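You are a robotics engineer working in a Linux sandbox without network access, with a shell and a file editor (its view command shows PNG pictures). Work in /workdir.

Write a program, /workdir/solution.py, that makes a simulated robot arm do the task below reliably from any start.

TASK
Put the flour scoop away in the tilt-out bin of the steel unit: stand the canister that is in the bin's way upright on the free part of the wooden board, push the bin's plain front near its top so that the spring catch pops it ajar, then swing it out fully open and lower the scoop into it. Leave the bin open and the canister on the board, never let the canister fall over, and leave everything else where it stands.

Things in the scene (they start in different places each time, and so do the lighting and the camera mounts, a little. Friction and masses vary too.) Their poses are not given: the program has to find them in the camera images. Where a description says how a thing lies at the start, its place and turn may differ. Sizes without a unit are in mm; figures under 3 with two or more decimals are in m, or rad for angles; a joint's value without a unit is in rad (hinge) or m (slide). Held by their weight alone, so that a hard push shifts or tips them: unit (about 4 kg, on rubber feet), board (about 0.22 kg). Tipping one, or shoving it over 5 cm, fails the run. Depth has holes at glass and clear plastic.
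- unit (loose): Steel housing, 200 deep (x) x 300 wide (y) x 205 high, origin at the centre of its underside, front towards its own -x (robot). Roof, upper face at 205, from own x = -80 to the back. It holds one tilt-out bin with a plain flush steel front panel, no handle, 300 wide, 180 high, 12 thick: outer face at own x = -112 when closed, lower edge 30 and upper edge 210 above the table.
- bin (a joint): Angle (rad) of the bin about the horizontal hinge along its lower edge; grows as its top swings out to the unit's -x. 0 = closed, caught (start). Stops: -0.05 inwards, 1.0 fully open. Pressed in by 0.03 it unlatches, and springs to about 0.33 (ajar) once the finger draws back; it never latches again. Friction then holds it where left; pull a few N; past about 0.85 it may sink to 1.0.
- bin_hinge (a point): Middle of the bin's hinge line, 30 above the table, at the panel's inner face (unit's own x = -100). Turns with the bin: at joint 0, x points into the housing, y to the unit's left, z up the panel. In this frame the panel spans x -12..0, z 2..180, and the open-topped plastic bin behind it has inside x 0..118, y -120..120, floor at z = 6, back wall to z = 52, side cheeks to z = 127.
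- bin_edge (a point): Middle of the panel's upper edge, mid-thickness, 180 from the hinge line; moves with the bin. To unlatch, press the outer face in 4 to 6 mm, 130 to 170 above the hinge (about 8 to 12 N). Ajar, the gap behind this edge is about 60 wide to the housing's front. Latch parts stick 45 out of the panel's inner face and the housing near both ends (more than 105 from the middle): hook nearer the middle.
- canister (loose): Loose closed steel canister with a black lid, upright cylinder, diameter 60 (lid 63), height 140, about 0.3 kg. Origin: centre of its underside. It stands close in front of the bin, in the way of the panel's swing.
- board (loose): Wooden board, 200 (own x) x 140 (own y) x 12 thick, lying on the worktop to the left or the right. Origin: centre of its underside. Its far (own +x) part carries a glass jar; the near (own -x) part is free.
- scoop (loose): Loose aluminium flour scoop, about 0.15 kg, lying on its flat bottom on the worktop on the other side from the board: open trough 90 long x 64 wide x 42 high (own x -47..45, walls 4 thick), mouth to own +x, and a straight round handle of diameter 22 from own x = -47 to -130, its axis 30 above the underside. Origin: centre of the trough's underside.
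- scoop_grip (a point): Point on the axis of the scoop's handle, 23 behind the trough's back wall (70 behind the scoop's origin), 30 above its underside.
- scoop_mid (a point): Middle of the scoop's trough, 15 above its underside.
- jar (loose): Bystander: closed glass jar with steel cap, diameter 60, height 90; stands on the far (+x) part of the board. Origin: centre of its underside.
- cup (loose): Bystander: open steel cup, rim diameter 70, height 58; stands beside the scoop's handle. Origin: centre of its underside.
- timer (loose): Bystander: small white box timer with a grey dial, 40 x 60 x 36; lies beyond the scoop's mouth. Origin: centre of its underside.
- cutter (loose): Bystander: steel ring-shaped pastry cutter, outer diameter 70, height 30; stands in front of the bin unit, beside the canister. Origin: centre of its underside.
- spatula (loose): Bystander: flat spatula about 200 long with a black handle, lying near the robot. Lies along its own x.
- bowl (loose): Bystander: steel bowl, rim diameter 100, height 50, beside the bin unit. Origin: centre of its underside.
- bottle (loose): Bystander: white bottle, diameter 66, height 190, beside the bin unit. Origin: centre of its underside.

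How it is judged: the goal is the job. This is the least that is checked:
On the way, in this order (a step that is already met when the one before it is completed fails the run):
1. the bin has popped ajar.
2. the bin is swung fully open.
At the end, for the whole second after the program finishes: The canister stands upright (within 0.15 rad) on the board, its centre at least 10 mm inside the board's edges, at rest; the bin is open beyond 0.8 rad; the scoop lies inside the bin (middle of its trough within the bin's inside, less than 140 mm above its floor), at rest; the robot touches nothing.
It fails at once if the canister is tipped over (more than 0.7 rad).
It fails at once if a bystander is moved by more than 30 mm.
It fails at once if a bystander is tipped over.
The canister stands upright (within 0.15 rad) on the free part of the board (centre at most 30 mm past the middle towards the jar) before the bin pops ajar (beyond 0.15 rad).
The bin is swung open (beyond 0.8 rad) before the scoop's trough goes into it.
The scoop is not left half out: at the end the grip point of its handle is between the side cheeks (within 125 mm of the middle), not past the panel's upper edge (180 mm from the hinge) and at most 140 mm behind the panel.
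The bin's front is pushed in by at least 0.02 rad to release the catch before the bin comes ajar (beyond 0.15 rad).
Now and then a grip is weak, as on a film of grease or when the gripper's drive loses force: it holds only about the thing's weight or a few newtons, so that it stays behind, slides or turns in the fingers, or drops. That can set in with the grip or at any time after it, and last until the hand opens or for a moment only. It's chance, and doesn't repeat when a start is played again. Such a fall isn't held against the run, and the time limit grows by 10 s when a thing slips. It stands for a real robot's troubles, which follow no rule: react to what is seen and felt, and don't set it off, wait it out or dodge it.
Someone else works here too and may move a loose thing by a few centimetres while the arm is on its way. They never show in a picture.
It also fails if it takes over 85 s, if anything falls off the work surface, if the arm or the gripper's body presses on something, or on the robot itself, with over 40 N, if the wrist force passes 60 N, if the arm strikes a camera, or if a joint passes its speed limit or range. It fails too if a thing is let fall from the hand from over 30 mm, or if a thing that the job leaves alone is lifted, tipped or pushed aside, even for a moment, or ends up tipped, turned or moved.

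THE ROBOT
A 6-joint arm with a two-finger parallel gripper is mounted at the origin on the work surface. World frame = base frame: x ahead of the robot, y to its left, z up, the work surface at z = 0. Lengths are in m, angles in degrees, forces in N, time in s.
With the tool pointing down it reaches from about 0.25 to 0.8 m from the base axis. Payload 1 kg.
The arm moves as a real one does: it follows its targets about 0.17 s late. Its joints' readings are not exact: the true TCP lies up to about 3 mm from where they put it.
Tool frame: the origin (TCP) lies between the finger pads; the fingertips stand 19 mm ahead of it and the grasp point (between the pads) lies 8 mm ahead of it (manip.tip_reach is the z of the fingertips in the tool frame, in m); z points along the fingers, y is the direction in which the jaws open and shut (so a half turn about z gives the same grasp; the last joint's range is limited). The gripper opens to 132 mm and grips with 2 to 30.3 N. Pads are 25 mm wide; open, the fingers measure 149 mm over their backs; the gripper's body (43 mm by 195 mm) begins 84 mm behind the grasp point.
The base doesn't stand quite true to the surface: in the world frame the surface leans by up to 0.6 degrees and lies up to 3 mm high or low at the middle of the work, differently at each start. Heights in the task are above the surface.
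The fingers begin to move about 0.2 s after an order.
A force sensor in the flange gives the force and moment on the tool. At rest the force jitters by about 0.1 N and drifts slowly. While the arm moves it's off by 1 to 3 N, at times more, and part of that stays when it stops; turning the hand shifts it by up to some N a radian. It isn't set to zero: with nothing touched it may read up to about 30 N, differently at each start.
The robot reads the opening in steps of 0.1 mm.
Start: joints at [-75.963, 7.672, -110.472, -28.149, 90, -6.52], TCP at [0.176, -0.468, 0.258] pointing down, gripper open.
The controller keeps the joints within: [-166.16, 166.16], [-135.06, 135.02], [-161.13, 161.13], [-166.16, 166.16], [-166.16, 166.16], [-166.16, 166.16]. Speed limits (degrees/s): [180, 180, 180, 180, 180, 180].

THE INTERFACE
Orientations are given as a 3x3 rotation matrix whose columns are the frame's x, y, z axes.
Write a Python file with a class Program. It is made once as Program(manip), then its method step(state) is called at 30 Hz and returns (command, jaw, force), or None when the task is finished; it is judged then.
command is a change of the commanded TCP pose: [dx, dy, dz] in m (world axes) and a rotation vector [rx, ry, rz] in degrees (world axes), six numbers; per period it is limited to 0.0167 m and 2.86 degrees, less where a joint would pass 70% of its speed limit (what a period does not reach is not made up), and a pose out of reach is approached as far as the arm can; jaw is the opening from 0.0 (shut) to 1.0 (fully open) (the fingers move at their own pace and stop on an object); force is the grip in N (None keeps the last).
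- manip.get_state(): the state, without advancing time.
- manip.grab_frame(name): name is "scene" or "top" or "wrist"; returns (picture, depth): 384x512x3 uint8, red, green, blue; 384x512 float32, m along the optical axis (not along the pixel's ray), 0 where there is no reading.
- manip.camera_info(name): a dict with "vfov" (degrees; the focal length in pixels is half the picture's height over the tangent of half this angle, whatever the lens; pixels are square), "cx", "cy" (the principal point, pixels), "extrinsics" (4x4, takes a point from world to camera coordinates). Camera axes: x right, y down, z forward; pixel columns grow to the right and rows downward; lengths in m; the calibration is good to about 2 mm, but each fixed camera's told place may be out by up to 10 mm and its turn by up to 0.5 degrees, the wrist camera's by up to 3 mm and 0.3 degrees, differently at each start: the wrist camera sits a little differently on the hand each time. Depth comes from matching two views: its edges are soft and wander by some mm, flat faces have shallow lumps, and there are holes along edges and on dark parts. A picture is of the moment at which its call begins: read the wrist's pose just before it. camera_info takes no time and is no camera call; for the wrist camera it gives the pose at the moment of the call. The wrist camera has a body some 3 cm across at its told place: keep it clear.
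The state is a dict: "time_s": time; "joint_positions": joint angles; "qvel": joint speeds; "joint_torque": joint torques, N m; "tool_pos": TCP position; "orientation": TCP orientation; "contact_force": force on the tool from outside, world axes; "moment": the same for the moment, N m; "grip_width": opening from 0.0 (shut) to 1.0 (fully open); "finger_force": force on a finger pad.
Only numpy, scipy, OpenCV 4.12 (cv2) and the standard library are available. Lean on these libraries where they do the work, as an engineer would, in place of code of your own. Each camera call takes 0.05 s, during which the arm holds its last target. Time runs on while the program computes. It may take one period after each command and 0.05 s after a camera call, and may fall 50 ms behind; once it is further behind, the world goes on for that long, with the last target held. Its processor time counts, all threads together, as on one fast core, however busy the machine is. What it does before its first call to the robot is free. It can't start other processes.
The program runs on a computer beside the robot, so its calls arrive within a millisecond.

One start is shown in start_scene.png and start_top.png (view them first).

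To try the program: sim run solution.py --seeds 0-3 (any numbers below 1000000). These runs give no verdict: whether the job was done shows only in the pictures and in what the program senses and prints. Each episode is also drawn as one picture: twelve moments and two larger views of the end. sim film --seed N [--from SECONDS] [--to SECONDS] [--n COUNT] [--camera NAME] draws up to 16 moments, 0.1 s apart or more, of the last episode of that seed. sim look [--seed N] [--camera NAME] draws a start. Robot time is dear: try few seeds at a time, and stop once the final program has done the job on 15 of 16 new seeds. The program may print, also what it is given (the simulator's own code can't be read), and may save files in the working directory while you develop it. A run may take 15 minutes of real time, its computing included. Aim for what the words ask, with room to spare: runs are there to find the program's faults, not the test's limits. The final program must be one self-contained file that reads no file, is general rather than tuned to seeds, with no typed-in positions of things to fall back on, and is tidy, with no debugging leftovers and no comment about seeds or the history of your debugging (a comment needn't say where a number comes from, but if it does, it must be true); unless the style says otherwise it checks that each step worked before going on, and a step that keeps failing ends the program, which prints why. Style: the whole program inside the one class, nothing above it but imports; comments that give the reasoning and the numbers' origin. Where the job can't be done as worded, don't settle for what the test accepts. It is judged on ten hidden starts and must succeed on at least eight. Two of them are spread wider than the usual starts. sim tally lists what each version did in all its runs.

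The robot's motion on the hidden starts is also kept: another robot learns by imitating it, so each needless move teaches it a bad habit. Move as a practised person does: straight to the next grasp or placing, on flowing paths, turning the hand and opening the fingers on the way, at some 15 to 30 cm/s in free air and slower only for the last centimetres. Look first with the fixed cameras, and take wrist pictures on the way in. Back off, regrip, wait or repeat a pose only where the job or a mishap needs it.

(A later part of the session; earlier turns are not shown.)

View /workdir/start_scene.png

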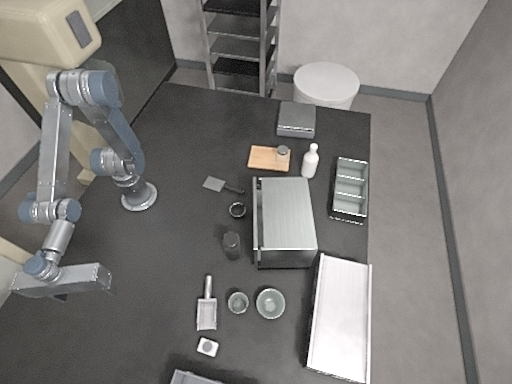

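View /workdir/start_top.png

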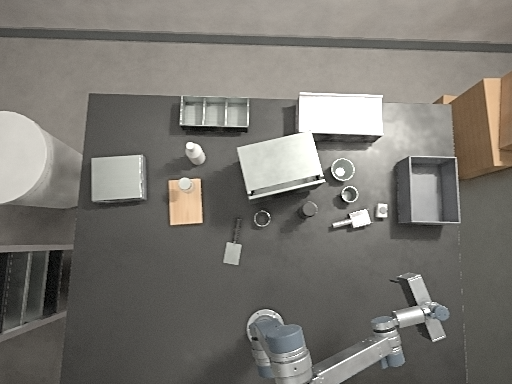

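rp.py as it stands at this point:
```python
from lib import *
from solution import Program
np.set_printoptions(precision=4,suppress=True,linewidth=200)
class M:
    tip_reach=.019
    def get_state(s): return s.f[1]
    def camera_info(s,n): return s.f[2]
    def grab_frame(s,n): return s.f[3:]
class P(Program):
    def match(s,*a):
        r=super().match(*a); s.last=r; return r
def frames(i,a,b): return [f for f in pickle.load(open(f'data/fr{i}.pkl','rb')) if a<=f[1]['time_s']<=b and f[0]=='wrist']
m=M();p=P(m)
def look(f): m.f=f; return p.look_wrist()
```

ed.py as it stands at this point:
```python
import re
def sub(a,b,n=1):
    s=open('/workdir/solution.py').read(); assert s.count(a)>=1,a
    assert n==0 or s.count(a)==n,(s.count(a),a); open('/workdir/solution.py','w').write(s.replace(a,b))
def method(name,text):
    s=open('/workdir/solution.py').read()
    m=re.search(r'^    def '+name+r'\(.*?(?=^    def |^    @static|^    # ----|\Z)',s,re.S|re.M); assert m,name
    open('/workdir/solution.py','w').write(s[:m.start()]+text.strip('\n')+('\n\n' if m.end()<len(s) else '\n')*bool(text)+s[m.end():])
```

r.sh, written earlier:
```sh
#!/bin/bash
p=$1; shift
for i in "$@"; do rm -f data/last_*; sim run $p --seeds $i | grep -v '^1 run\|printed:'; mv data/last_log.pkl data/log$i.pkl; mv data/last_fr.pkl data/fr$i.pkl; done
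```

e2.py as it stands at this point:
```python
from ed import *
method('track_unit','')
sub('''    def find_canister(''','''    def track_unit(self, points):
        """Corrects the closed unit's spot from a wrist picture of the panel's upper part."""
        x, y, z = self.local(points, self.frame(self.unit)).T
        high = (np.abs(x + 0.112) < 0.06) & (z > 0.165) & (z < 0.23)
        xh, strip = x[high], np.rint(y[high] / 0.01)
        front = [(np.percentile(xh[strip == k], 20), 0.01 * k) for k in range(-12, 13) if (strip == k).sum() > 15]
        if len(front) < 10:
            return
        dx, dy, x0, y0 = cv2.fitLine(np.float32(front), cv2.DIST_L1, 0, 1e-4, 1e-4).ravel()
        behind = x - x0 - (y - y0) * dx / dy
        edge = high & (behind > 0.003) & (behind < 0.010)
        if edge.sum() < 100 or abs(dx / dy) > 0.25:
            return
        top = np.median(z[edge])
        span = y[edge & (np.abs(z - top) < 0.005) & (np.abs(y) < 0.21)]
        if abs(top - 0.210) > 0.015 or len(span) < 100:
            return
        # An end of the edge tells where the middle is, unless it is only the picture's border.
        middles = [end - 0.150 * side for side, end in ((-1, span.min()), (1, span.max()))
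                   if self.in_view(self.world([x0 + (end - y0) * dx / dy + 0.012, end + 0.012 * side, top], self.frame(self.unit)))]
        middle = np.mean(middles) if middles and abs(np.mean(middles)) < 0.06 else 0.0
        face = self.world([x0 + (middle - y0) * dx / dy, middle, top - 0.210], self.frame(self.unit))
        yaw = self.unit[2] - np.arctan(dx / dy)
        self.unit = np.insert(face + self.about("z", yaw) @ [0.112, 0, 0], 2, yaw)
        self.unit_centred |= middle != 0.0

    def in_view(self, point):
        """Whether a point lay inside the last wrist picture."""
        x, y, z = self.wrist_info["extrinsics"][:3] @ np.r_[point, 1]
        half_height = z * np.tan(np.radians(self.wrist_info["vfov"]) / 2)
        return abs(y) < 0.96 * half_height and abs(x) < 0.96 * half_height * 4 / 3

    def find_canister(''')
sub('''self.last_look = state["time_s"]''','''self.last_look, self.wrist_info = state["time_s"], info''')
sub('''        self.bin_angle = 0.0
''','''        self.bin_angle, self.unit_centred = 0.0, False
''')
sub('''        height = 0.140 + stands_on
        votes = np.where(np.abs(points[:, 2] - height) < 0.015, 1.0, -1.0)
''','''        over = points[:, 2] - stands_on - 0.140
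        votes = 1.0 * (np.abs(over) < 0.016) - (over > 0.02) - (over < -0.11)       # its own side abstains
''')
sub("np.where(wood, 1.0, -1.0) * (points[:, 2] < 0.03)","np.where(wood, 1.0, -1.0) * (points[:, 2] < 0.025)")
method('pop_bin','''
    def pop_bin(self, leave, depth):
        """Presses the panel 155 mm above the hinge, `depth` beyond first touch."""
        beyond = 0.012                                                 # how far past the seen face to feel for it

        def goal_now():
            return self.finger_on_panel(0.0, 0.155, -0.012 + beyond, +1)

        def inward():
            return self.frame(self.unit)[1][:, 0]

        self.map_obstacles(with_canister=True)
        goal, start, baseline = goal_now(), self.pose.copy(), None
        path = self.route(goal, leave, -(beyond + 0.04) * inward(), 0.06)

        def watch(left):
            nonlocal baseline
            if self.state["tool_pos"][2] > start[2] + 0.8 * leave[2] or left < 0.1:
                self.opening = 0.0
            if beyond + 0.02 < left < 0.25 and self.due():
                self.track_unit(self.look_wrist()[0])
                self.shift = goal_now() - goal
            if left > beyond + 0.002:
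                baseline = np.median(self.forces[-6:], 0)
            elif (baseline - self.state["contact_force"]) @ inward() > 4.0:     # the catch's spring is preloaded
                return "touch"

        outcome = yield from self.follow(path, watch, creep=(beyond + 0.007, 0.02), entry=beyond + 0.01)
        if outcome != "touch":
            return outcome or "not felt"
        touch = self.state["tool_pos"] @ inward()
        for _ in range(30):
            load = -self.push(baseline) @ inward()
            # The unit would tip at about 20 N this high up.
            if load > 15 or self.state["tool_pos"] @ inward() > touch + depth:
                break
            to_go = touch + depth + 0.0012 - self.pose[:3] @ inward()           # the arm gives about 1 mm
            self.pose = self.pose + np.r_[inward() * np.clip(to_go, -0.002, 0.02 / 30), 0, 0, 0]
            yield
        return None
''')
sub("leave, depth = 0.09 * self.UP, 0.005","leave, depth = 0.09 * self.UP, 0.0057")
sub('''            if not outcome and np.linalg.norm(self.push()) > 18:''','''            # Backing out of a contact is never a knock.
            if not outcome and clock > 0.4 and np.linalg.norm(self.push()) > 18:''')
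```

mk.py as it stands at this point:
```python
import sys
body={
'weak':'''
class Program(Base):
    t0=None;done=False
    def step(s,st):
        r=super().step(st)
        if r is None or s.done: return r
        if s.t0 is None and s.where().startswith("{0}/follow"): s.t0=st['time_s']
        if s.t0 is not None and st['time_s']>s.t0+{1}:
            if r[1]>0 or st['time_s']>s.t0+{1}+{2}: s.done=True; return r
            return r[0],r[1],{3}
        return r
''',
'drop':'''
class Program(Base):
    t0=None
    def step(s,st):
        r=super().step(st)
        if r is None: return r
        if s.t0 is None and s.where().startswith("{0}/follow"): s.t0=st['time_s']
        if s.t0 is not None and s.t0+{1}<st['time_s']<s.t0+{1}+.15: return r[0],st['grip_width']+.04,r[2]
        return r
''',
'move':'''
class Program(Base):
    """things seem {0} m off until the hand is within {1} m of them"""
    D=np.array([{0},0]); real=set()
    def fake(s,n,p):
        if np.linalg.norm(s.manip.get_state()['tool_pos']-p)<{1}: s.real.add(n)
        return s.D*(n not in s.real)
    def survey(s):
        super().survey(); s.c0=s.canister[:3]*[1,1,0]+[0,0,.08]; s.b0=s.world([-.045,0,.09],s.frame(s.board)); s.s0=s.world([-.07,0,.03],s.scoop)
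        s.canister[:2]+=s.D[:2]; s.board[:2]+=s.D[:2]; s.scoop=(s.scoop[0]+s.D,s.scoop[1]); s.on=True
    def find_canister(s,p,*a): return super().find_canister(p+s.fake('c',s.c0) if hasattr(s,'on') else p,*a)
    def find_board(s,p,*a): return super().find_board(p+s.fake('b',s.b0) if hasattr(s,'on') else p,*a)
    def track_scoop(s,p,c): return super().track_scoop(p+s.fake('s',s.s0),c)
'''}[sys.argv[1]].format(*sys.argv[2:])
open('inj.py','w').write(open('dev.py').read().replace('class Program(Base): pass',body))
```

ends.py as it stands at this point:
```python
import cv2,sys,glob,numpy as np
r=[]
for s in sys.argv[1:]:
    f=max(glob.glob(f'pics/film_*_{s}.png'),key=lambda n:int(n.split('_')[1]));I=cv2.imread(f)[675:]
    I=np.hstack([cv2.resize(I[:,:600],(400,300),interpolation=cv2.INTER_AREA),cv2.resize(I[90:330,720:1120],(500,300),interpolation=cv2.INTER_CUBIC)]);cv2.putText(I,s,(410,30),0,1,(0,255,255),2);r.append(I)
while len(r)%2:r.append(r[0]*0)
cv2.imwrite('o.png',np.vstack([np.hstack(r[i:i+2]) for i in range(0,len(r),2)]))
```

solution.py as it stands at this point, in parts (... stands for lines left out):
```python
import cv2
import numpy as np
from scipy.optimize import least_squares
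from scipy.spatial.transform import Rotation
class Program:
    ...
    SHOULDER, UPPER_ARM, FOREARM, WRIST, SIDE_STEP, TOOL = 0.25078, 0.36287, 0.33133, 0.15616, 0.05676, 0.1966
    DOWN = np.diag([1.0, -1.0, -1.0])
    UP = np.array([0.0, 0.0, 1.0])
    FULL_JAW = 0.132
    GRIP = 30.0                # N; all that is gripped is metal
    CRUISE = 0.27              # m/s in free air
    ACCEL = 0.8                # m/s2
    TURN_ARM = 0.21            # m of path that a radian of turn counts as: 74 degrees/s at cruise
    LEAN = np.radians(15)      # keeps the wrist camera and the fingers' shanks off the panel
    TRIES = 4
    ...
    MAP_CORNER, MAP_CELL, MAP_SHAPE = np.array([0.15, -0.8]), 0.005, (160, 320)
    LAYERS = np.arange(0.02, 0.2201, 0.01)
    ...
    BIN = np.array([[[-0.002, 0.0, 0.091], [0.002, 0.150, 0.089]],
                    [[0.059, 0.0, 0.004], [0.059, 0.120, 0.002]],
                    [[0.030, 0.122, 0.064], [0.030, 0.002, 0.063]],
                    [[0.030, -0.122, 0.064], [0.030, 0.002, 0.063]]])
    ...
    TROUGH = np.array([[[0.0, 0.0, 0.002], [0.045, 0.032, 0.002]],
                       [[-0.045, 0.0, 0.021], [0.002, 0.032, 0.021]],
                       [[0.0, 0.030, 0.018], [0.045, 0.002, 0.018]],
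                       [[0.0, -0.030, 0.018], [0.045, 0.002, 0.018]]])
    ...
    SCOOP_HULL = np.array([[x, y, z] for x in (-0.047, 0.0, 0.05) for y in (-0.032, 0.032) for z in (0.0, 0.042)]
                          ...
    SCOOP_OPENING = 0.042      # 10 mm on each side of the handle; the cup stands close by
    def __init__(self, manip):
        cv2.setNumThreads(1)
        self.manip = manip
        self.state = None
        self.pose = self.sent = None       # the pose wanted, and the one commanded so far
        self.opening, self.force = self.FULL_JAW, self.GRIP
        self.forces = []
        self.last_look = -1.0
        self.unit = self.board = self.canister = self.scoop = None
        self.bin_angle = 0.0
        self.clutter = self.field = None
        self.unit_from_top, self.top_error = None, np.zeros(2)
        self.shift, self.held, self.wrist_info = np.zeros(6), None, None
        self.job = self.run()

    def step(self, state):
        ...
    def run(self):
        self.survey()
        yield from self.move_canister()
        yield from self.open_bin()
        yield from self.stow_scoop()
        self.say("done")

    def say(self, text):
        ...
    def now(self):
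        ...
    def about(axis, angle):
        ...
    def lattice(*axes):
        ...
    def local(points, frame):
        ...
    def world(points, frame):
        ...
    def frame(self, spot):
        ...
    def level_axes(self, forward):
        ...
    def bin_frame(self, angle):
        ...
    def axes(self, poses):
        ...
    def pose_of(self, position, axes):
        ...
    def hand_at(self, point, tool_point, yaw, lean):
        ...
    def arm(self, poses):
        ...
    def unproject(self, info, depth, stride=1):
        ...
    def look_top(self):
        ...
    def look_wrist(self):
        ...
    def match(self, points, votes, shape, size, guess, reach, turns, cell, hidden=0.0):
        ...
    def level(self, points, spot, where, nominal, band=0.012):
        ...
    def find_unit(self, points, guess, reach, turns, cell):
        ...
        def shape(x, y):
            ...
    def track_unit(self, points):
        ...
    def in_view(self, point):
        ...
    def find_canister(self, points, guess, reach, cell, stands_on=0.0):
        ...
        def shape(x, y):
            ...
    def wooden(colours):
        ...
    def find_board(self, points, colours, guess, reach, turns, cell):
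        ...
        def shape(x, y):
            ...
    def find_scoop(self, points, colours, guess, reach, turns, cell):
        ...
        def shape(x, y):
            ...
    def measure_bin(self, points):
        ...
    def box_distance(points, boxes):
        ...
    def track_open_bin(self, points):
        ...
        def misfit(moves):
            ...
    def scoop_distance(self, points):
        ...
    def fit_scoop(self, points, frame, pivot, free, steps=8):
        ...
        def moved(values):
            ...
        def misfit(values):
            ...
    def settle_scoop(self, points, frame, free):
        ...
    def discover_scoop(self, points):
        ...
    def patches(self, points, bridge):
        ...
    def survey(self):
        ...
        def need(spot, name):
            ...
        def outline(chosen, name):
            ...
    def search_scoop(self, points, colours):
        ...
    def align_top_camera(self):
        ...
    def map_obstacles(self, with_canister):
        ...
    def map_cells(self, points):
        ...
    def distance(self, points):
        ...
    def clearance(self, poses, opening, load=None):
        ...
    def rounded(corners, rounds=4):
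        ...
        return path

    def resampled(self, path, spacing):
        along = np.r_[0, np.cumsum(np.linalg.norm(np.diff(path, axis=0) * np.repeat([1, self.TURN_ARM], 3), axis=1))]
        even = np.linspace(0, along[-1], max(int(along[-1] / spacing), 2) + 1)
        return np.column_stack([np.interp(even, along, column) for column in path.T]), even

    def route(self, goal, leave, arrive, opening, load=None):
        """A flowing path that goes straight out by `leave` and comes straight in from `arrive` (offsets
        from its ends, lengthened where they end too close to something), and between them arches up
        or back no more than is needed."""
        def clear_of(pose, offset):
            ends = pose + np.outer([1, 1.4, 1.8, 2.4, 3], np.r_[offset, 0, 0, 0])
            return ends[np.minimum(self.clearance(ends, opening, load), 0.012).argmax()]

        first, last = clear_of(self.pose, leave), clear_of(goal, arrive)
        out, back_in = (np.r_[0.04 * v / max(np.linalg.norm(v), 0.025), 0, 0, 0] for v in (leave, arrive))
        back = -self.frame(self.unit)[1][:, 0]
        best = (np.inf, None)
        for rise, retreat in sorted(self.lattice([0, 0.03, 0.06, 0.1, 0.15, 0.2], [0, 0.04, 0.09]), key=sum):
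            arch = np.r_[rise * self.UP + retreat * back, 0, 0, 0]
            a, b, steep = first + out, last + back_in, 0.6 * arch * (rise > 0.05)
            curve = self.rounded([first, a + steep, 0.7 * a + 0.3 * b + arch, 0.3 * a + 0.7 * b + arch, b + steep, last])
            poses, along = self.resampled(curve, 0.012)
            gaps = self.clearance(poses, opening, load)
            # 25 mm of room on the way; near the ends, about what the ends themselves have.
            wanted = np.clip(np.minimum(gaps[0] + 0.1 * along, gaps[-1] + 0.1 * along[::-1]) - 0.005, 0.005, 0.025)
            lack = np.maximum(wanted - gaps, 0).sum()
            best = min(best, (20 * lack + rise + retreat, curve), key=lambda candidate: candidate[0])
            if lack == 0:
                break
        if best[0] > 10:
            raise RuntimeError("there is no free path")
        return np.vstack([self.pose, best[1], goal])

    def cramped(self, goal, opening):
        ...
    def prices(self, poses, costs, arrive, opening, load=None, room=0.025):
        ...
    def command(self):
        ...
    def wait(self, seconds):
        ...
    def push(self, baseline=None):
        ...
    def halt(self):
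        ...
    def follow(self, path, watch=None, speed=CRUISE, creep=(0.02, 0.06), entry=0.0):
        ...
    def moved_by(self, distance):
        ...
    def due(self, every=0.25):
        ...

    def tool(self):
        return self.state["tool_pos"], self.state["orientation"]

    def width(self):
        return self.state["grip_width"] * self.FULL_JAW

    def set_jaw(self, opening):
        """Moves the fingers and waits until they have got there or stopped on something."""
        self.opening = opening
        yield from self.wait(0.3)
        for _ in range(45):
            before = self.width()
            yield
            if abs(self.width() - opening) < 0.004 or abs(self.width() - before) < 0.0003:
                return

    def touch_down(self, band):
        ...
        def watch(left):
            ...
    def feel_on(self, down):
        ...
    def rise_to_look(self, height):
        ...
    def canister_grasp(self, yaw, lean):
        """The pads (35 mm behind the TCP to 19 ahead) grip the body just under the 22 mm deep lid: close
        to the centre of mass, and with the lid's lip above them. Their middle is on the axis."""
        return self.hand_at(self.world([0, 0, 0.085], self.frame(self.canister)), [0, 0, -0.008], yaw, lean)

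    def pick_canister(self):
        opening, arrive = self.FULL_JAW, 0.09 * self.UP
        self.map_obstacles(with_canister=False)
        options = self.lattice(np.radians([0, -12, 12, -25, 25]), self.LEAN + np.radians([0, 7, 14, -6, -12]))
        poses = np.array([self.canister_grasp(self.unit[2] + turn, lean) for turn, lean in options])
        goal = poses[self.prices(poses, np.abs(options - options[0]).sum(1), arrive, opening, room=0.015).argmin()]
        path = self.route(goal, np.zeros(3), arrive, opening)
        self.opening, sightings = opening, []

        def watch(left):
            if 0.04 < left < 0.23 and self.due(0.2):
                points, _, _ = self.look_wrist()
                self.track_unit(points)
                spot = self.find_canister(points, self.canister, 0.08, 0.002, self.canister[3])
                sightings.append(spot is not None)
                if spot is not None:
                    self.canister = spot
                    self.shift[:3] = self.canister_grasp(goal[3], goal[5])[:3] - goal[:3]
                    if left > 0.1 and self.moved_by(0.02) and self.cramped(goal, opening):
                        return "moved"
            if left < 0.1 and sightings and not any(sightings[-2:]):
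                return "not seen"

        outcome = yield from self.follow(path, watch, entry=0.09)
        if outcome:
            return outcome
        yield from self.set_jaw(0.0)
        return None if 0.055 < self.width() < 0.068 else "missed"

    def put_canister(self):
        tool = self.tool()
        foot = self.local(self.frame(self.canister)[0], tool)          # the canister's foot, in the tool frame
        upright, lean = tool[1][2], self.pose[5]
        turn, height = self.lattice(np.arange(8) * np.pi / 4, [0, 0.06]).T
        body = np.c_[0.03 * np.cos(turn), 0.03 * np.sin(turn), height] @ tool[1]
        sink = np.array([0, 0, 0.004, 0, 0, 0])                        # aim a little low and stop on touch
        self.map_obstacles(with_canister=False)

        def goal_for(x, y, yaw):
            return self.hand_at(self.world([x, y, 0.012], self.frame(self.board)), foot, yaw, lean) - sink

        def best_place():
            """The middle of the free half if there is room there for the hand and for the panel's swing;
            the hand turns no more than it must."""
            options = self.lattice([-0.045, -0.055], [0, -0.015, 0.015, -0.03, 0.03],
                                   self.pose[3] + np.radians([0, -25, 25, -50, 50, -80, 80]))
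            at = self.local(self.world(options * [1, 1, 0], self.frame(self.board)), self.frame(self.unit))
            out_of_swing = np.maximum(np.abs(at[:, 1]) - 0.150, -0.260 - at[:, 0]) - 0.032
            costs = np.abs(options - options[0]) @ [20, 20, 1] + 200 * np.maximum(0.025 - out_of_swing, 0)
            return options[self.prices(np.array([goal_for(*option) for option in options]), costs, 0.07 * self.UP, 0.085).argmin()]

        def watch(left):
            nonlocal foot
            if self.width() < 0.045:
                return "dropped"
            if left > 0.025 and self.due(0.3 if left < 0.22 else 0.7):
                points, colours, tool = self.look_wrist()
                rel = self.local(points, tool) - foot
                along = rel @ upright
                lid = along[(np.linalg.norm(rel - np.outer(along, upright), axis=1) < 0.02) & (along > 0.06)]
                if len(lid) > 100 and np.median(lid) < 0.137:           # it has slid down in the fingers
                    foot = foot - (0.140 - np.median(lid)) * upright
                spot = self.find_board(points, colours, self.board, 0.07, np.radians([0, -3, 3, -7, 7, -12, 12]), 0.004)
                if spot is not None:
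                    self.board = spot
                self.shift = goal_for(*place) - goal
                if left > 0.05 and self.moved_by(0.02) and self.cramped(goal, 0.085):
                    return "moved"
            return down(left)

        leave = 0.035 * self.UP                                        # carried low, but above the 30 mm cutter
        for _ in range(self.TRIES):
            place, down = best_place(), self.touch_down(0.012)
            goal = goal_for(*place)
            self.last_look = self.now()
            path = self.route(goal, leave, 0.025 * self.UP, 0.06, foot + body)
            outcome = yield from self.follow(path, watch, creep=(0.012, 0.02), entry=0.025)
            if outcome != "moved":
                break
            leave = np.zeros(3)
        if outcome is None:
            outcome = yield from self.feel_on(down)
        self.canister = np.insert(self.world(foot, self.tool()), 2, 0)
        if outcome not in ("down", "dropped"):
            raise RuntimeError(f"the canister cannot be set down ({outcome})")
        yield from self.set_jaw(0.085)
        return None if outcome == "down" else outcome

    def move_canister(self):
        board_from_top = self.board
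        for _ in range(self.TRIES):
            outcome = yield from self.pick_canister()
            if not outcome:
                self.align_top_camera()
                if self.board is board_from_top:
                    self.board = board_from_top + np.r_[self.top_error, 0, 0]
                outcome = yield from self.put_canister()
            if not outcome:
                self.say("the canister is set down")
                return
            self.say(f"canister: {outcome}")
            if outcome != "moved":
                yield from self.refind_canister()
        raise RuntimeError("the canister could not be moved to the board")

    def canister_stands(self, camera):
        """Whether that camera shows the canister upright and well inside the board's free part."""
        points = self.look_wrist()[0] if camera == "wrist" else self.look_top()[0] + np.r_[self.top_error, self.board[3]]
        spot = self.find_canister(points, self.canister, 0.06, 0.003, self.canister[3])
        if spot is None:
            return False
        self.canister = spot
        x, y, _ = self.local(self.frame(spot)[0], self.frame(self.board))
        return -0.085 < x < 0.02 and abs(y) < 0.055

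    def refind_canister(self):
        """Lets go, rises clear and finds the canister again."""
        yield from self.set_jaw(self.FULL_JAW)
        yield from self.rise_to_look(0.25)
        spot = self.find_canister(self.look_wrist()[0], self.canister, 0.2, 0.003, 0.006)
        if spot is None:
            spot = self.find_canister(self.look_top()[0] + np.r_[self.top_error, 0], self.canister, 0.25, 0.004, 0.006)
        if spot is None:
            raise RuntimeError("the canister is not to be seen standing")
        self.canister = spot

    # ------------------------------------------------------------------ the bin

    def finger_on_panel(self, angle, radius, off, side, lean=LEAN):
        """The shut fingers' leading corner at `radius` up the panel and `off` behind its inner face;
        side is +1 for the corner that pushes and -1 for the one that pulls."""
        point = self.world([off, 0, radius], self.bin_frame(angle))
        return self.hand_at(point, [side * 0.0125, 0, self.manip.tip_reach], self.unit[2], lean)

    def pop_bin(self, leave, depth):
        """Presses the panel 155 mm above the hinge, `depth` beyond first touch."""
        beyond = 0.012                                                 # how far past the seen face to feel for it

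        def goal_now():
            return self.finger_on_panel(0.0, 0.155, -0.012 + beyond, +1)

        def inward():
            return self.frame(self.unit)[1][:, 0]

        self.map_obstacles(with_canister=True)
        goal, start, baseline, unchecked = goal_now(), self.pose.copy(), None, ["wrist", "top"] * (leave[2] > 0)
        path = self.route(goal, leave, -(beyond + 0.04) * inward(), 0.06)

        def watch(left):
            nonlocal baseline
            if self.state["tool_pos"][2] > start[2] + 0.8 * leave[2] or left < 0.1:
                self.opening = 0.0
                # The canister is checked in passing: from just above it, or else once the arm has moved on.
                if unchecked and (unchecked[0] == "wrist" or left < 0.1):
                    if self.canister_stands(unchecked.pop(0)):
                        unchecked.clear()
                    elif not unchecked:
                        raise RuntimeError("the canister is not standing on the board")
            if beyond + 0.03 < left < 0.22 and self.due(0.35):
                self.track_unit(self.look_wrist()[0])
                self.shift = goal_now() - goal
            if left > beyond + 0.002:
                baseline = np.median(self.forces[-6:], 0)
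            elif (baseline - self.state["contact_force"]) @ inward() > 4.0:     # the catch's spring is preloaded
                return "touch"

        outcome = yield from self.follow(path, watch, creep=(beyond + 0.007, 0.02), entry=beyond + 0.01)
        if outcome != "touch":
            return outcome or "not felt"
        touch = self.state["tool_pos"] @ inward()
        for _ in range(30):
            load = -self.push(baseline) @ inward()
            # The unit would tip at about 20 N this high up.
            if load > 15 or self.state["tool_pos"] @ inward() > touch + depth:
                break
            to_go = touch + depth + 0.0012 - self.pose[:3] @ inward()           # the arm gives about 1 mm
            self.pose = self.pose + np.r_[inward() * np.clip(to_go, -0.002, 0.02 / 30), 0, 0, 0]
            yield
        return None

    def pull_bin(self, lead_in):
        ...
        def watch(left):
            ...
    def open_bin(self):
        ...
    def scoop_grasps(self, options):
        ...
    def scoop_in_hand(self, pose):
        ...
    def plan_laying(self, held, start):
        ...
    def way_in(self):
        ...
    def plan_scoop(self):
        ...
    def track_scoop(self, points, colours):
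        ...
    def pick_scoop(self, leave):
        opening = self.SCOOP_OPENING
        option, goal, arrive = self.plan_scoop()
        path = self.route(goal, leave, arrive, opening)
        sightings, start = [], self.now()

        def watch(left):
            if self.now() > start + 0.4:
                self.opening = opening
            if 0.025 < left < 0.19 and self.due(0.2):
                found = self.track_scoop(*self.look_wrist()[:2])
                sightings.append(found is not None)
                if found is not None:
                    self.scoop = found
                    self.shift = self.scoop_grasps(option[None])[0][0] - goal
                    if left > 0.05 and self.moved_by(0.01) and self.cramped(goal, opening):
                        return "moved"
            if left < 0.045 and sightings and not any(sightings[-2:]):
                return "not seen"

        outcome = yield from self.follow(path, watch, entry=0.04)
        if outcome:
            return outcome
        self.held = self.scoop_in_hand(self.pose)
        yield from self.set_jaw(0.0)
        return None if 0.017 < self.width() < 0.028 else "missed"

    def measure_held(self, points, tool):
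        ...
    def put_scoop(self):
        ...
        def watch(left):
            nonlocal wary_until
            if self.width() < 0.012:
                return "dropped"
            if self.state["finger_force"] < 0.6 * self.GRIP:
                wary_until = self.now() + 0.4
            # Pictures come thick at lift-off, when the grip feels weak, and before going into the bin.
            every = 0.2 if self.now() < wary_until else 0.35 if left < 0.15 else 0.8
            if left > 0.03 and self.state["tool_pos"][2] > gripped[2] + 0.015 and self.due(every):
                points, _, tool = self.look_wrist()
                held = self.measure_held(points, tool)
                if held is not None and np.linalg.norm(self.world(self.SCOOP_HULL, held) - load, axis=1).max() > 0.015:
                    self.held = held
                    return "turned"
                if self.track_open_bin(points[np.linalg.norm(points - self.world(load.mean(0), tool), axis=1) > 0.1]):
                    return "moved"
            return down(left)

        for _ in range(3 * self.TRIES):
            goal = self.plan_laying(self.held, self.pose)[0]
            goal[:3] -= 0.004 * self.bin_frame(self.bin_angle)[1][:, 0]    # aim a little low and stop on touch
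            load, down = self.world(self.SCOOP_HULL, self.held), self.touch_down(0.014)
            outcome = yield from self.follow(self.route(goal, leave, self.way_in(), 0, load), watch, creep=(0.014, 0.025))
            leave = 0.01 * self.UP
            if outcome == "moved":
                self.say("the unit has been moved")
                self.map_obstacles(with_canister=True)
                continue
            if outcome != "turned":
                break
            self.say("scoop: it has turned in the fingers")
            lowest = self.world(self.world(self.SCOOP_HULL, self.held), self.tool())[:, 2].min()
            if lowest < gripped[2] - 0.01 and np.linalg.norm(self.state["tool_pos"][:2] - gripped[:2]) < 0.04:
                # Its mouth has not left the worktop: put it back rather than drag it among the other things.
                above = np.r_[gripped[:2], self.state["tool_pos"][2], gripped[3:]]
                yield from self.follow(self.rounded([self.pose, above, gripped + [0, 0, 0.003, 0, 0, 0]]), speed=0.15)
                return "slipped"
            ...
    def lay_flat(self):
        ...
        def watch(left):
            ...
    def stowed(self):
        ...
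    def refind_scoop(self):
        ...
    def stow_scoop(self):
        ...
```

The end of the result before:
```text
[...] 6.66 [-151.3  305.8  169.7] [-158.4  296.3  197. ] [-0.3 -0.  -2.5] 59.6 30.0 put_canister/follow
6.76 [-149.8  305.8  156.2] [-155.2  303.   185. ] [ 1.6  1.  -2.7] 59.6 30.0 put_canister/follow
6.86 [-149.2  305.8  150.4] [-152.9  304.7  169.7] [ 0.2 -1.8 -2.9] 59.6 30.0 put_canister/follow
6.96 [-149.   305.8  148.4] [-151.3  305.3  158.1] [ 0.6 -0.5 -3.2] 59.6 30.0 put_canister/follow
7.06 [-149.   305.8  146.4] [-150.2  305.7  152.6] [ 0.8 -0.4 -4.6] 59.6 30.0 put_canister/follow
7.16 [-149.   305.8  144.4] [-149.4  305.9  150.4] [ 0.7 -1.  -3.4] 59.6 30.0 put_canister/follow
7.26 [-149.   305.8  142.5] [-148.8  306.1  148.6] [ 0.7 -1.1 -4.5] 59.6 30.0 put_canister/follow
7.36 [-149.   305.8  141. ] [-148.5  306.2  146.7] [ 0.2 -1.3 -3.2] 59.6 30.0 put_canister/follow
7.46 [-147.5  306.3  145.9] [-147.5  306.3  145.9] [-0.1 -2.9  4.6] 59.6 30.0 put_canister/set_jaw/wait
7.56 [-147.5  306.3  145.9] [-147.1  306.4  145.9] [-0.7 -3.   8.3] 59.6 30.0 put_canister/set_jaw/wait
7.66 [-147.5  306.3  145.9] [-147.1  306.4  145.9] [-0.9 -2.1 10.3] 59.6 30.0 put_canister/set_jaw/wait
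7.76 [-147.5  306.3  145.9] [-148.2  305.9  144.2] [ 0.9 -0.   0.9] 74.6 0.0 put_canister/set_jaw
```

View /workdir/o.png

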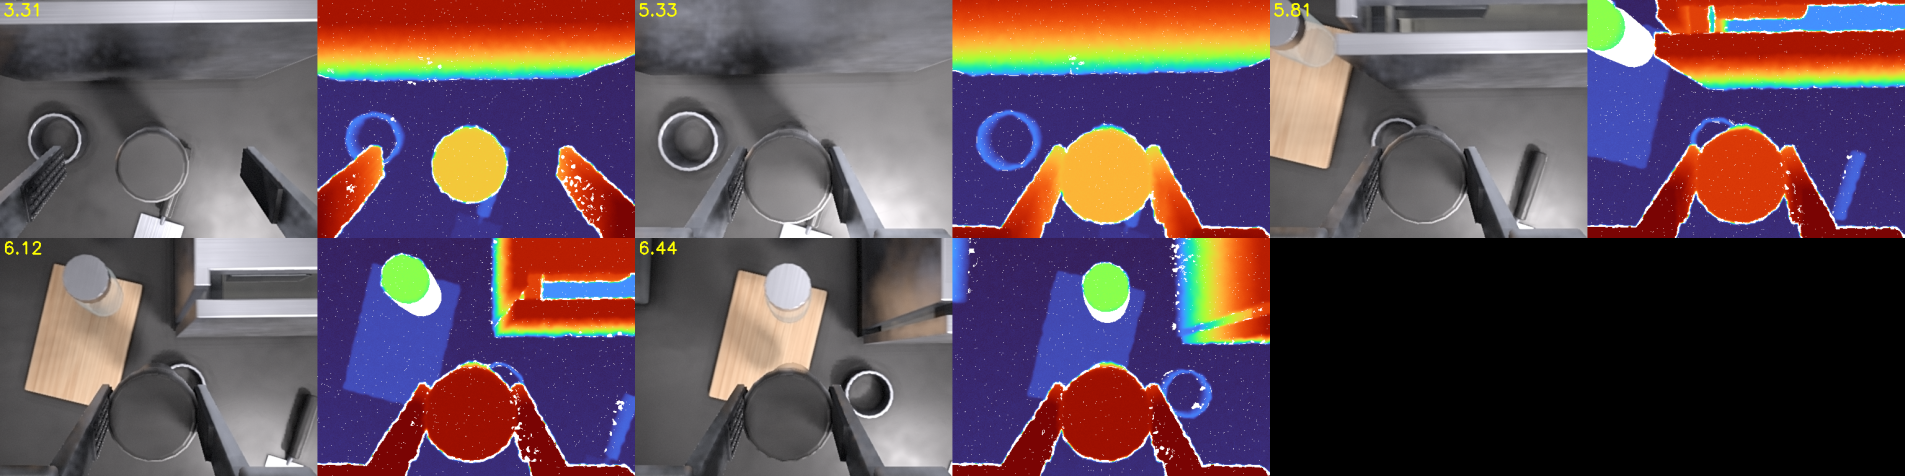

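```bash
cd /workdir; python3 - <<'E'
from rp import *
for f in frames(8,3.2,6.5):
    pts=look(f)[0];q=pts[(pts[:,2]>.018)&(pts[:,2]<.036)&(np.hypot(pts[:,0]-.46,pts[:,1]-.13)<.06)]
    if len(q)>50: print(round(f[1]['time_s'],2),len(q),np.round(np.array(cv2.minEnclosingCircle(np.float32(q[:,:2]*1000))[0]),1),np.round(cv2.minEnclosingCircle(np.float32(q[:,:2]*1000))[1]))
import glob
for n in sorted(glob.glob('data/log*.pkl')):
    log,ev=pickle.load(open(n,'rb'));c=[l for l in log if l[3].startswith('put_canister/follow')]
    print(n[8:-4],round(min(l[0]['finger_force'] for l in c)),round((c[-1][0]['tool_pos'][2]-c[0][0]['tool_pos'][2])*1000),end=' | ')
E
cat > e13.py <<'E'
from ed import *
sub('''        goal, start, baseline, unchecked = goal_now(), self.pose.copy(), None, ["wrist", "top"] * (leave[2] > 0)
''','''        goal, start, baseline = goal_now(), self.pose.copy(), None
        unchecked = ["wrist", "top"] if leave[2] > 0 else []
''')
sub("def route(self, goal, leave, arrive, opening, load=None):","def route(self, goal, leave, arrive, opening, load=None, flare=0.04):")
sub("np.r_[0.04 * v / max","np.r_[flare * v / max")
sub('''and between them arches up
        or back no more than is needed."""''','''bends over another `flare`,
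        and between them arches up or back no more than is needed."""''')
sub('''        """The pads (35 mm behind the TCP to 19 ahead) grip the body just under the 22 mm deep lid: close
        to the centre of mass, and with the lid's lip above them. Their middle is on the axis."""''',
'''        """The pads' middle (they run from 35 mm behind the TCP to 19 ahead) on the axis, 85 mm up: just
        above the centre of mass, and as deep as leaves the gripper's body 7 mm clear of the lid."""''')
sub('''        yield from self.set_jaw(0.0)
        return None if 0.055 < self.width() < 0.068 else "missed"
''','''        return (yield from self.grip_canister())

    def grip_canister(self):
        yield from self.set_jaw(0.0)
        self.foot, self.axis = self.local(self.frame(self.canister)[0], self.tool()), self.tool()[1][2]
        return None if 0.055 < self.width() < 0.068 else "missed"

    def measure_canister(self, points, tool):
        """Updates the held canister's foot and axis (in the tool frame) from its lid; returns how far it has slid."""
        rel = self.local(points, tool) - self.foot
        along = rel @ self.axis
        lid = (np.linalg.norm(rel - np.outer(along, self.axis), axis=1) < 0.022) & (along > 0.05)
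        if lid.sum() < 100:
            return 0.0
        slid = 0.140 - np.median(along[lid])
        if slid > 0.004:
            self.foot = self.foot - slid * self.axis
        normal = np.linalg.eigh(np.cov(rel[lid & (np.abs(along - 0.140 + slid) < 0.01)].T))[1][:, 0]
        swing = np.cross(self.axis, normal * np.sign(normal @ self.axis))[1]     # only about the jaws' axis
        if abs(swing) > 0.06:
            turn = self.about("y", np.arcsin(swing))
            self.foot, self.axis = turn @ self.foot, turn @ self.axis
        return slid
''')
method('put_canister','''
    def put_canister(self):
        lean, sink = self.pose[5], np.array([0, 0, 0.004, 0, 0, 0])    # aim a little low and stop on touch
        # Its outline; the lowest 12 mm are left out as the map already adds 15 mm to low things.
        turn, height = self.lattice(np.arange(8) * np.pi / 4, [0.012, 0.07]).T
        body = np.c_[0.03 * np.cos(turn), 0.03 * np.sin(turn), height] @ self.tool()[1]
        self.map_obstacles(with_canister=False)

        def goal_for(x, y, yaw):
            return self.hand_at(self.world([x, y, 0.012], self.frame(self.board)), self.foot, yaw, lean) - sink

        def best_place():
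            """The middle of the free half if there is room there for the hand and for the panel's swing;
            the hand turns no more than it must."""
            options = self.lattice([-0.045, -0.055], [0, -0.015, 0.015, -0.03, 0.03],
                                   self.pose[3] + np.radians([0, -25, 25, -50, 50, -80, 80]))
            at = self.local(self.world(options * [1, 1, 0], self.frame(self.board)), self.frame(self.unit))
            out_of_swing = np.maximum(np.abs(at[:, 1]) - 0.150, -0.260 - at[:, 0]) - 0.032
            costs = np.abs(options - options[0]) @ [20, 20, 1] + 200 * np.maximum(0.025 - out_of_swing, 0)
            poses = np.array([goal_for(*option) for option in options])
            return options[self.prices(poses, costs, 0.07 * self.UP, 0.085).argmin()]

        def watch(left):
            if self.grip_weak() and self.now() > trusted_until:
                return "slipping"
            risen = self.state["tool_pos"][2] - start[2]
            if left > 0.025 and (self.due(0.3 if left < 0.22 else 0.5) or risen > 0.012 and self.last_look < began):
                points, colours, tool = self.look_wrist()
                if self.measure_canister(points, tool) > 0.008:
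                    return "slipping"
                spot = self.find_board(points, colours, self.board, 0.07, np.radians([0, -3, 3, -7, 7, -12, 12]), 0.004)
                if spot is not None:
                    self.board = spot
                self.shift = goal_for(*place) - goal
                if left > 0.05 and self.moved_by(0.02) and self.cramped(goal, 0.085):
                    return "moved"
            return down(left)

        # Carried just above the 30 mm cutter: should it slide, it is still between the fingers when it lands.
        leave, trusted_until = 0.04 * self.UP, 0.0
        for tries_left in range(self.TRIES, 0, -1):
            place, down, start, began = best_place(), self.touch_down(0.012), self.pose.copy(), self.now()
            goal = goal_for(*place)
            self.last_look = began - 0.01
            path = self.route(goal, leave, 0.028 * self.UP, 0.06, self.foot + body, flare=0.018)
            outcome = yield from self.follow(path, watch, speed=0.24, creep=(0.012, 0.02), entry=0.025)
            leave = np.zeros(3)
            if outcome is None:
                yield from self.feel_on(down)
            if outcome in (None, "down"):
                break
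            if outcome == "moved" and tries_left > 1:
                continue
            self.say(f"canister: {outcome}")
            self.halt()
            yield from self.wait(0.3)
            points, _, tool = self.look_wrist()
            self.measure_canister(points, tool)
            if self.width() < 0.045:
                outcome = "dropped"
                break
            foot = self.world(self.foot, tool)
            ground, safe = self.ground_under(foot)
            if safe or foot[2] < ground + 0.008 or tries_left == 1:
                yield from self.lower_canister(ground)
                break
            # Nothing to stand it on here: go on, the new way allowing for how low it hangs.
            leave, trusted_until = 0.015 * self.UP, self.now() + 0.6
        self.canister = np.insert(self.world(self.foot, self.tool()), 2, 0)
        if outcome == "dropped":
            return outcome
        yield from self.set_jaw(0.085)
        return None if self.on_free_part(0.025) else "set down on the way"

    def ground_under(self, foot):
        """The height of the worktop or board there, and whether the canister can stand on it:
        clear of other things and not astride the board's edge."""
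        beyond_edge = (np.abs(self.local(foot, self.frame(self.board))[:2]) - [0.100, 0.070]).max()
        ground = self.board[3] + 0.012 if beyond_edge < 0 else self.canister[3]
        at_start = np.linalg.norm(foot[:2] - self.canister[:2]) < 0.01
        return ground, at_start or not -0.02 < beyond_edge < 0.033 and self.distance(np.r_[foot[:2], 0]) > 0.035

    def lower_canister(self, ground):
        """Stands the held canister down where it is, righting it about its foot if it has swung."""
        origin, axes = self.tool()
        foot = self.world(self.foot, (origin, axes))
        right = Rotation.align_vectors([self.UP], [axes @ self.axis])[0].as_matrix()
        goal = self.pose_of(np.r_[foot[:2], min(foot[2], ground) - 0.002] + right @ (origin - foot), right @ axes)
        yield from self.follow(np.array([self.pose, goal]), self.touch_down(0.015), speed=0.1, creep=(0.012, 0.025))
        yield from self.wait(0.15)

    def regrip_canister(self):
        """Takes a new grip on the canister that stands between the open fingers."""
        spot = self.find_canister(self.look_wrist()[0], self.canister, 0.03, 0.002, self.canister[3])
        if spot is None:
            return "not seen"
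        self.canister = spot
        path = np.array([self.pose, self.canister_grasp(self.pose[3], np.clip(self.pose[5], 0, 2 * self.LEAN))])
        return (yield from self.follow(path, speed=0.15)) or (yield from self.grip_canister())

    def on_free_part(self, margin):
        """Whether the canister's centre is that far inside the board's edges, and short of its middle."""
        x, y, _ = self.local(self.frame(self.canister)[0], self.frame(self.board))
        return -0.100 + margin < x < 0.0 and abs(y) < 0.070 - margin
''')
method('move_canister','''
    def move_canister(self):
        board_from_top, take = self.board, self.pick_canister
        for _ in range(self.TRIES + 1):
            outcome = yield from take()
            if not outcome:
                self.align_top_camera()
                if self.board is board_from_top:
                    self.board = board_from_top + np.r_[self.top_error, 0, self.canister[3]]
                outcome = yield from self.put_canister()
            if not outcome:
                self.say("the canister is on the board")
                return
            self.say(f"canister: {outcome}")
            take = self.regrip_canister if outcome == "set down on the way" else self.pick_canister
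            if outcome not in ("moved", "set down on the way"):
                yield from self.refind_canister()
        raise RuntimeError("the canister could not be moved to the board")
''')
sub('''        x, y, _ = self.local(self.frame(spot)[0], self.frame(self.board))
        return -0.085 < x < 0.02 and abs(y) < 0.055
''','''        return self.on_free_part(0.012)
''')
sub('''    def set_jaw(self''','''    def grip_weak(self):
        """The pads' force falls to a third or less when a thing slides in them."""
        return self.state["finger_force"] < 0.6 * self.GRIP

    def set_jaw(self''')
sub('''if self.state["finger_force"] < 0.6 * self.GRIP:
                wary''','''if self.grip_weak():
                wary''')
sub('''        self.shift, self.held, self.wrist_info = np.zeros(6), None, None
''','''        self.shift, self.wrist_info = np.zeros(6), None
        self.foot = self.axis = self.held = None       # the canister and the scoop, in the tool frame
''')
sub('''                    self.held = held
                    return "turned"
''','''                    self.held = held
                    return "turned"
                if held is not None:
                    self.shift[:3] = self.axes(goal) @ (load - self.world(self.SCOOP_HULL, held)).mean(0)
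''')
sub('''                yield from self.follow(self.rounded([self.pose, above, gripped + [0, 0, 0.003, 0, 0, 0]]), speed=0.15)
''','''                down = self.touch_down(0.02)
                yield from self.follow(self.rounded([self.pose, above, gripped + [0, 0, 0.003, 0, 0, 0]]),
                                       lambda left: "dropped" if self.width() < 0.012 else down(left), 0.12, (0.02, 0.03))
''')
sub('''        even = np.linspace(0, along[-1], max''','''        even = np.linspace(0, max(along[-1], 1e-4), max''')
E
python3 e13.py
cat >> mk.py <<'E'
E
python3 - <<'E'
s=open('/workdir/mk.py').read()
s=s.replace("'move':'''","""'slide':'''
class Program(Base):
    t0=None;w=None;done=False
    def step(s,st):
        r=super().step(st)
        if r is None or s.done: return r
        if s.t0 is None and s.where().startswith("{0}/follow"): s.t0=st['time_s'];s.w=st['grip_width']
        if s.t0 is not None and st['time_s']>s.t0+{1}:
            if r[1]>0 or st['time_s']>s.t0+{1}+{2}: s.done=True; return r
            return r[0],s.w+.008,r[2]
        return r
''',
'move':'''""")
open('/workdir/mk.py','w').write(s)
E
python3 mk.py slide put_canister 0 9;  ./r.sh inj.py 8| grep -v drawn
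```

```text
3.31 288 [459.2 132.8] 57.0
5.33 479 [451.3 158.7] 36.0
6.44 161 [448.5 176.4] 35.0
0 30 10 | 1 30 13 | 10 27 16 | 11 30 13 | 12 2 10 | 13 30 11 | 14 30 11 | 15 30 14 | 16 30 14 | 17 30 9 | 19 30 13 | 2 30 11 | 21 30 13 | 3 9 57 | 39 30 15 | 4 24 14 | 5 30 14 | 6 17 12 | 7 30 8 | 8 11 68 | 9 30 10 | seed 8: ran (26.37 s, 0.35 s of it while the program computed)
  peaks (forces smoothed over 0.04 s; joint_speed as a share of its limit): {'wrist_N': 11.72, 'joint_speed': 0.33}
      4.9 s: canister: slipping
      6.0 s: canister: set down on the way
      9.9 s: the canister is on the board
     16.3 s: the bin stands at 0.99 rad
     25.0 s: the scoop is in the bin
     25.0 s: done
```

```bash
cd /workdir; cat > ov.py <<'E'
import cv2,sys,glob,numpy as np,subprocess,re,os,pickle
r=[]
for s in sys.argv[1:]:
    f=max(glob.glob(f'pics/film_*_{s}.png'),key=lambda n:int(n.split('_')[1]));I=cv2.imread(f)[675:]
    if os.path.exists(f'data/d{s}.pkl'): A=pickle.load(open(f'data/d{s}.pkl','rb'))['top'][1][...,::-1]
    else: A=cv2.imread(re.search(r'/\S+png',subprocess.run(['sim','look','--seed',s,'--camera','top'],capture_output=True,text=True).stdout)[0])
    E=I[:,600:];A=cv2.resize(A,E.shape[1::-1],interpolation=cv2.INTER_CUBIC);a,e=[cv2.cvtColor(x,cv2.COLOR_BGR2GRAY) for x in (A,E)]
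    O=np.dstack([e,e,a])[100:330,130:510]
    I=np.hstack([cv2.resize(I[:,:600],(400,300),interpolation=cv2.INTER_AREA),cv2.resize(O,(570,345),interpolation=cv2.INTER_CUBIC)[:300+45][22:322]]);cv2.putText(I,s,(410,30),0,1,(0,255,255),2);r.append(I)
while len(r)%2:r.append(r[0]*0)
cv2.imwrite('o.png',np.vstack([np.hstack(r[i:i+2]) for i in range(0,len(r),2)]))
E
python3 mk.py slide put_canister 1.0 9;  ./r.sh inj.py 22 23| grep -v drawn
python3 mk.py slide put_canister 1.6 0.1;  ./r.sh inj.py 24| grep -v drawn
python3 mk.py weak put_scoop 1.4 9 2;  ./r.sh inj.py 10 28| grep -v drawn
sed 's/class Program(Base): pass/class Program(Base):\n    def put_scoop(s):\n        print(s.unit);s.unit=s.unit+[.03,.02,0,0];s.map_obstacles(True);r=yield from super().put_scoop();print(s.unit);return r/' dev.py > inj.py; ./r.sh inj.py 21 | grep -v drawn; python3 ov.py 8 22 23 24 10 28 21
```

View /workdir/o.png

```text
seed 22: ran (12.67 s, 0.23 s of it while the program computed)
  peaks (forces smoothed over 0.04 s; joint_speed as a share of its limit): {'wrist_N': 4.75, 'joint_speed': 0.27}
      6.1 s: canister: slipping
      6.8 s: canister: slipping
      7.8 s: canister: slipping
      9.7 s: canister: set down on the way
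      9.8 s: canister: not seen
    Stopped: the canister is not to be seen standing
seed 23: ran (12.01 s, 0.19 s of it while the program computed)
  peaks (forces smoothed over 0.04 s; joint_speed as a share of its limit): {'wrist_N': 4.6, 'joint_speed': 0.3}
      5.7 s: canister: slipping
      6.4 s: canister: slipping
      7.3 s: canister: slipping
      9.2 s: canister: set down on the way
      9.2 s: canister: not seen
    Stopped: the canister is not to be seen standing
seed 24: ran (26.78 s, 0.38 s of it while the program computed)
  peaks (forces smoothed over 0.04 s; joint_speed as a share of its limit): {'wrist_N': 11.46, 'joint_speed': 0.38}
      6.2 s: canister: slipping
      7.5 s: the canister is on the board
     13.5 s: the bin stands at 0.96 rad
     17.5 s: scoop: dropped
     25.4 s: the scoop is in the bin
     25.4 s: done
seed 10: stopped at 34.54 s: the program stopped with an error, or used up its computing time (34.54 s, 0.34 s of it while the program computed)
  peaks (forces smoothed over 0.04 s; joint_speed as a share of its limit): {'wrist_N': 11.32, 'joint_speed': 0.46}
    Traceback (most recent call last):
      File "/workdir/inj.py", line 38, in step
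        r=super().step(st)
      File "/workdir/inj.py", line 32, in step
        if r is None: pickle.dump(s.rec.fr,open('/workdir/data/last_fr.pkl','wb'))
                      ~~~~~~~~~~~^^^^^^^^^^^^^^^^^^^^^^^^^^^^^^^^^^^^^^^^^^^^^^^^^
    OSError: [Errno 27] File too large
      8.2 s: the canister is on the board
     14.5 s: the bin stands at 0.99 rad
     20.4 s: scoop: it has turned in the fingers
     21.0 s: scoop: it has turned in the fingers
     21.6 s: scoop: it has turned in the fingers
     29.8 s: scoop: moved
     32.5 s: scoop: it has turned in the fingers
     33.5 s: scoop: slipped
     34.5 s: the scoop is in the bin
     34.5 s: done
seed 28: ran (29.42 s, 0.51 s of it while the program computed)
  peaks (forces smoothed over 0.04 s; joint_speed as a share of its limit): {'wrist_N': 11.8, 'joint_speed': 0.53}
      8.0 s: the canister is on the board
     14.4 s: the bin stands at 0.98 rad
     19.7 s: scoop: it has turned in the fingers
     27.3 s: scoop: not seen
     28.0 s: the scoop is in the bin
     28.0 s: done
seed 21: ran (23.91 s, 0.17 s of it while the program computed)
  peaks (forces smoothed over 0.04 s; joint_speed as a share of its limit): {'wrist_N': 11.53, 'joint_speed': 0.3}
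      6.7 s: the canister is on the board
     12.8 s: the bin stands at 0.96 rad
    [ 0.63765413 -0.10248583  0.0082781   0.00246565]
     19.1 s: the unit has been moved
    [ 0.63777932 -0.09773365  0.0082781   0.00246565]
     22.6 s: the scoop is in the bin
     22.6 s: done
```

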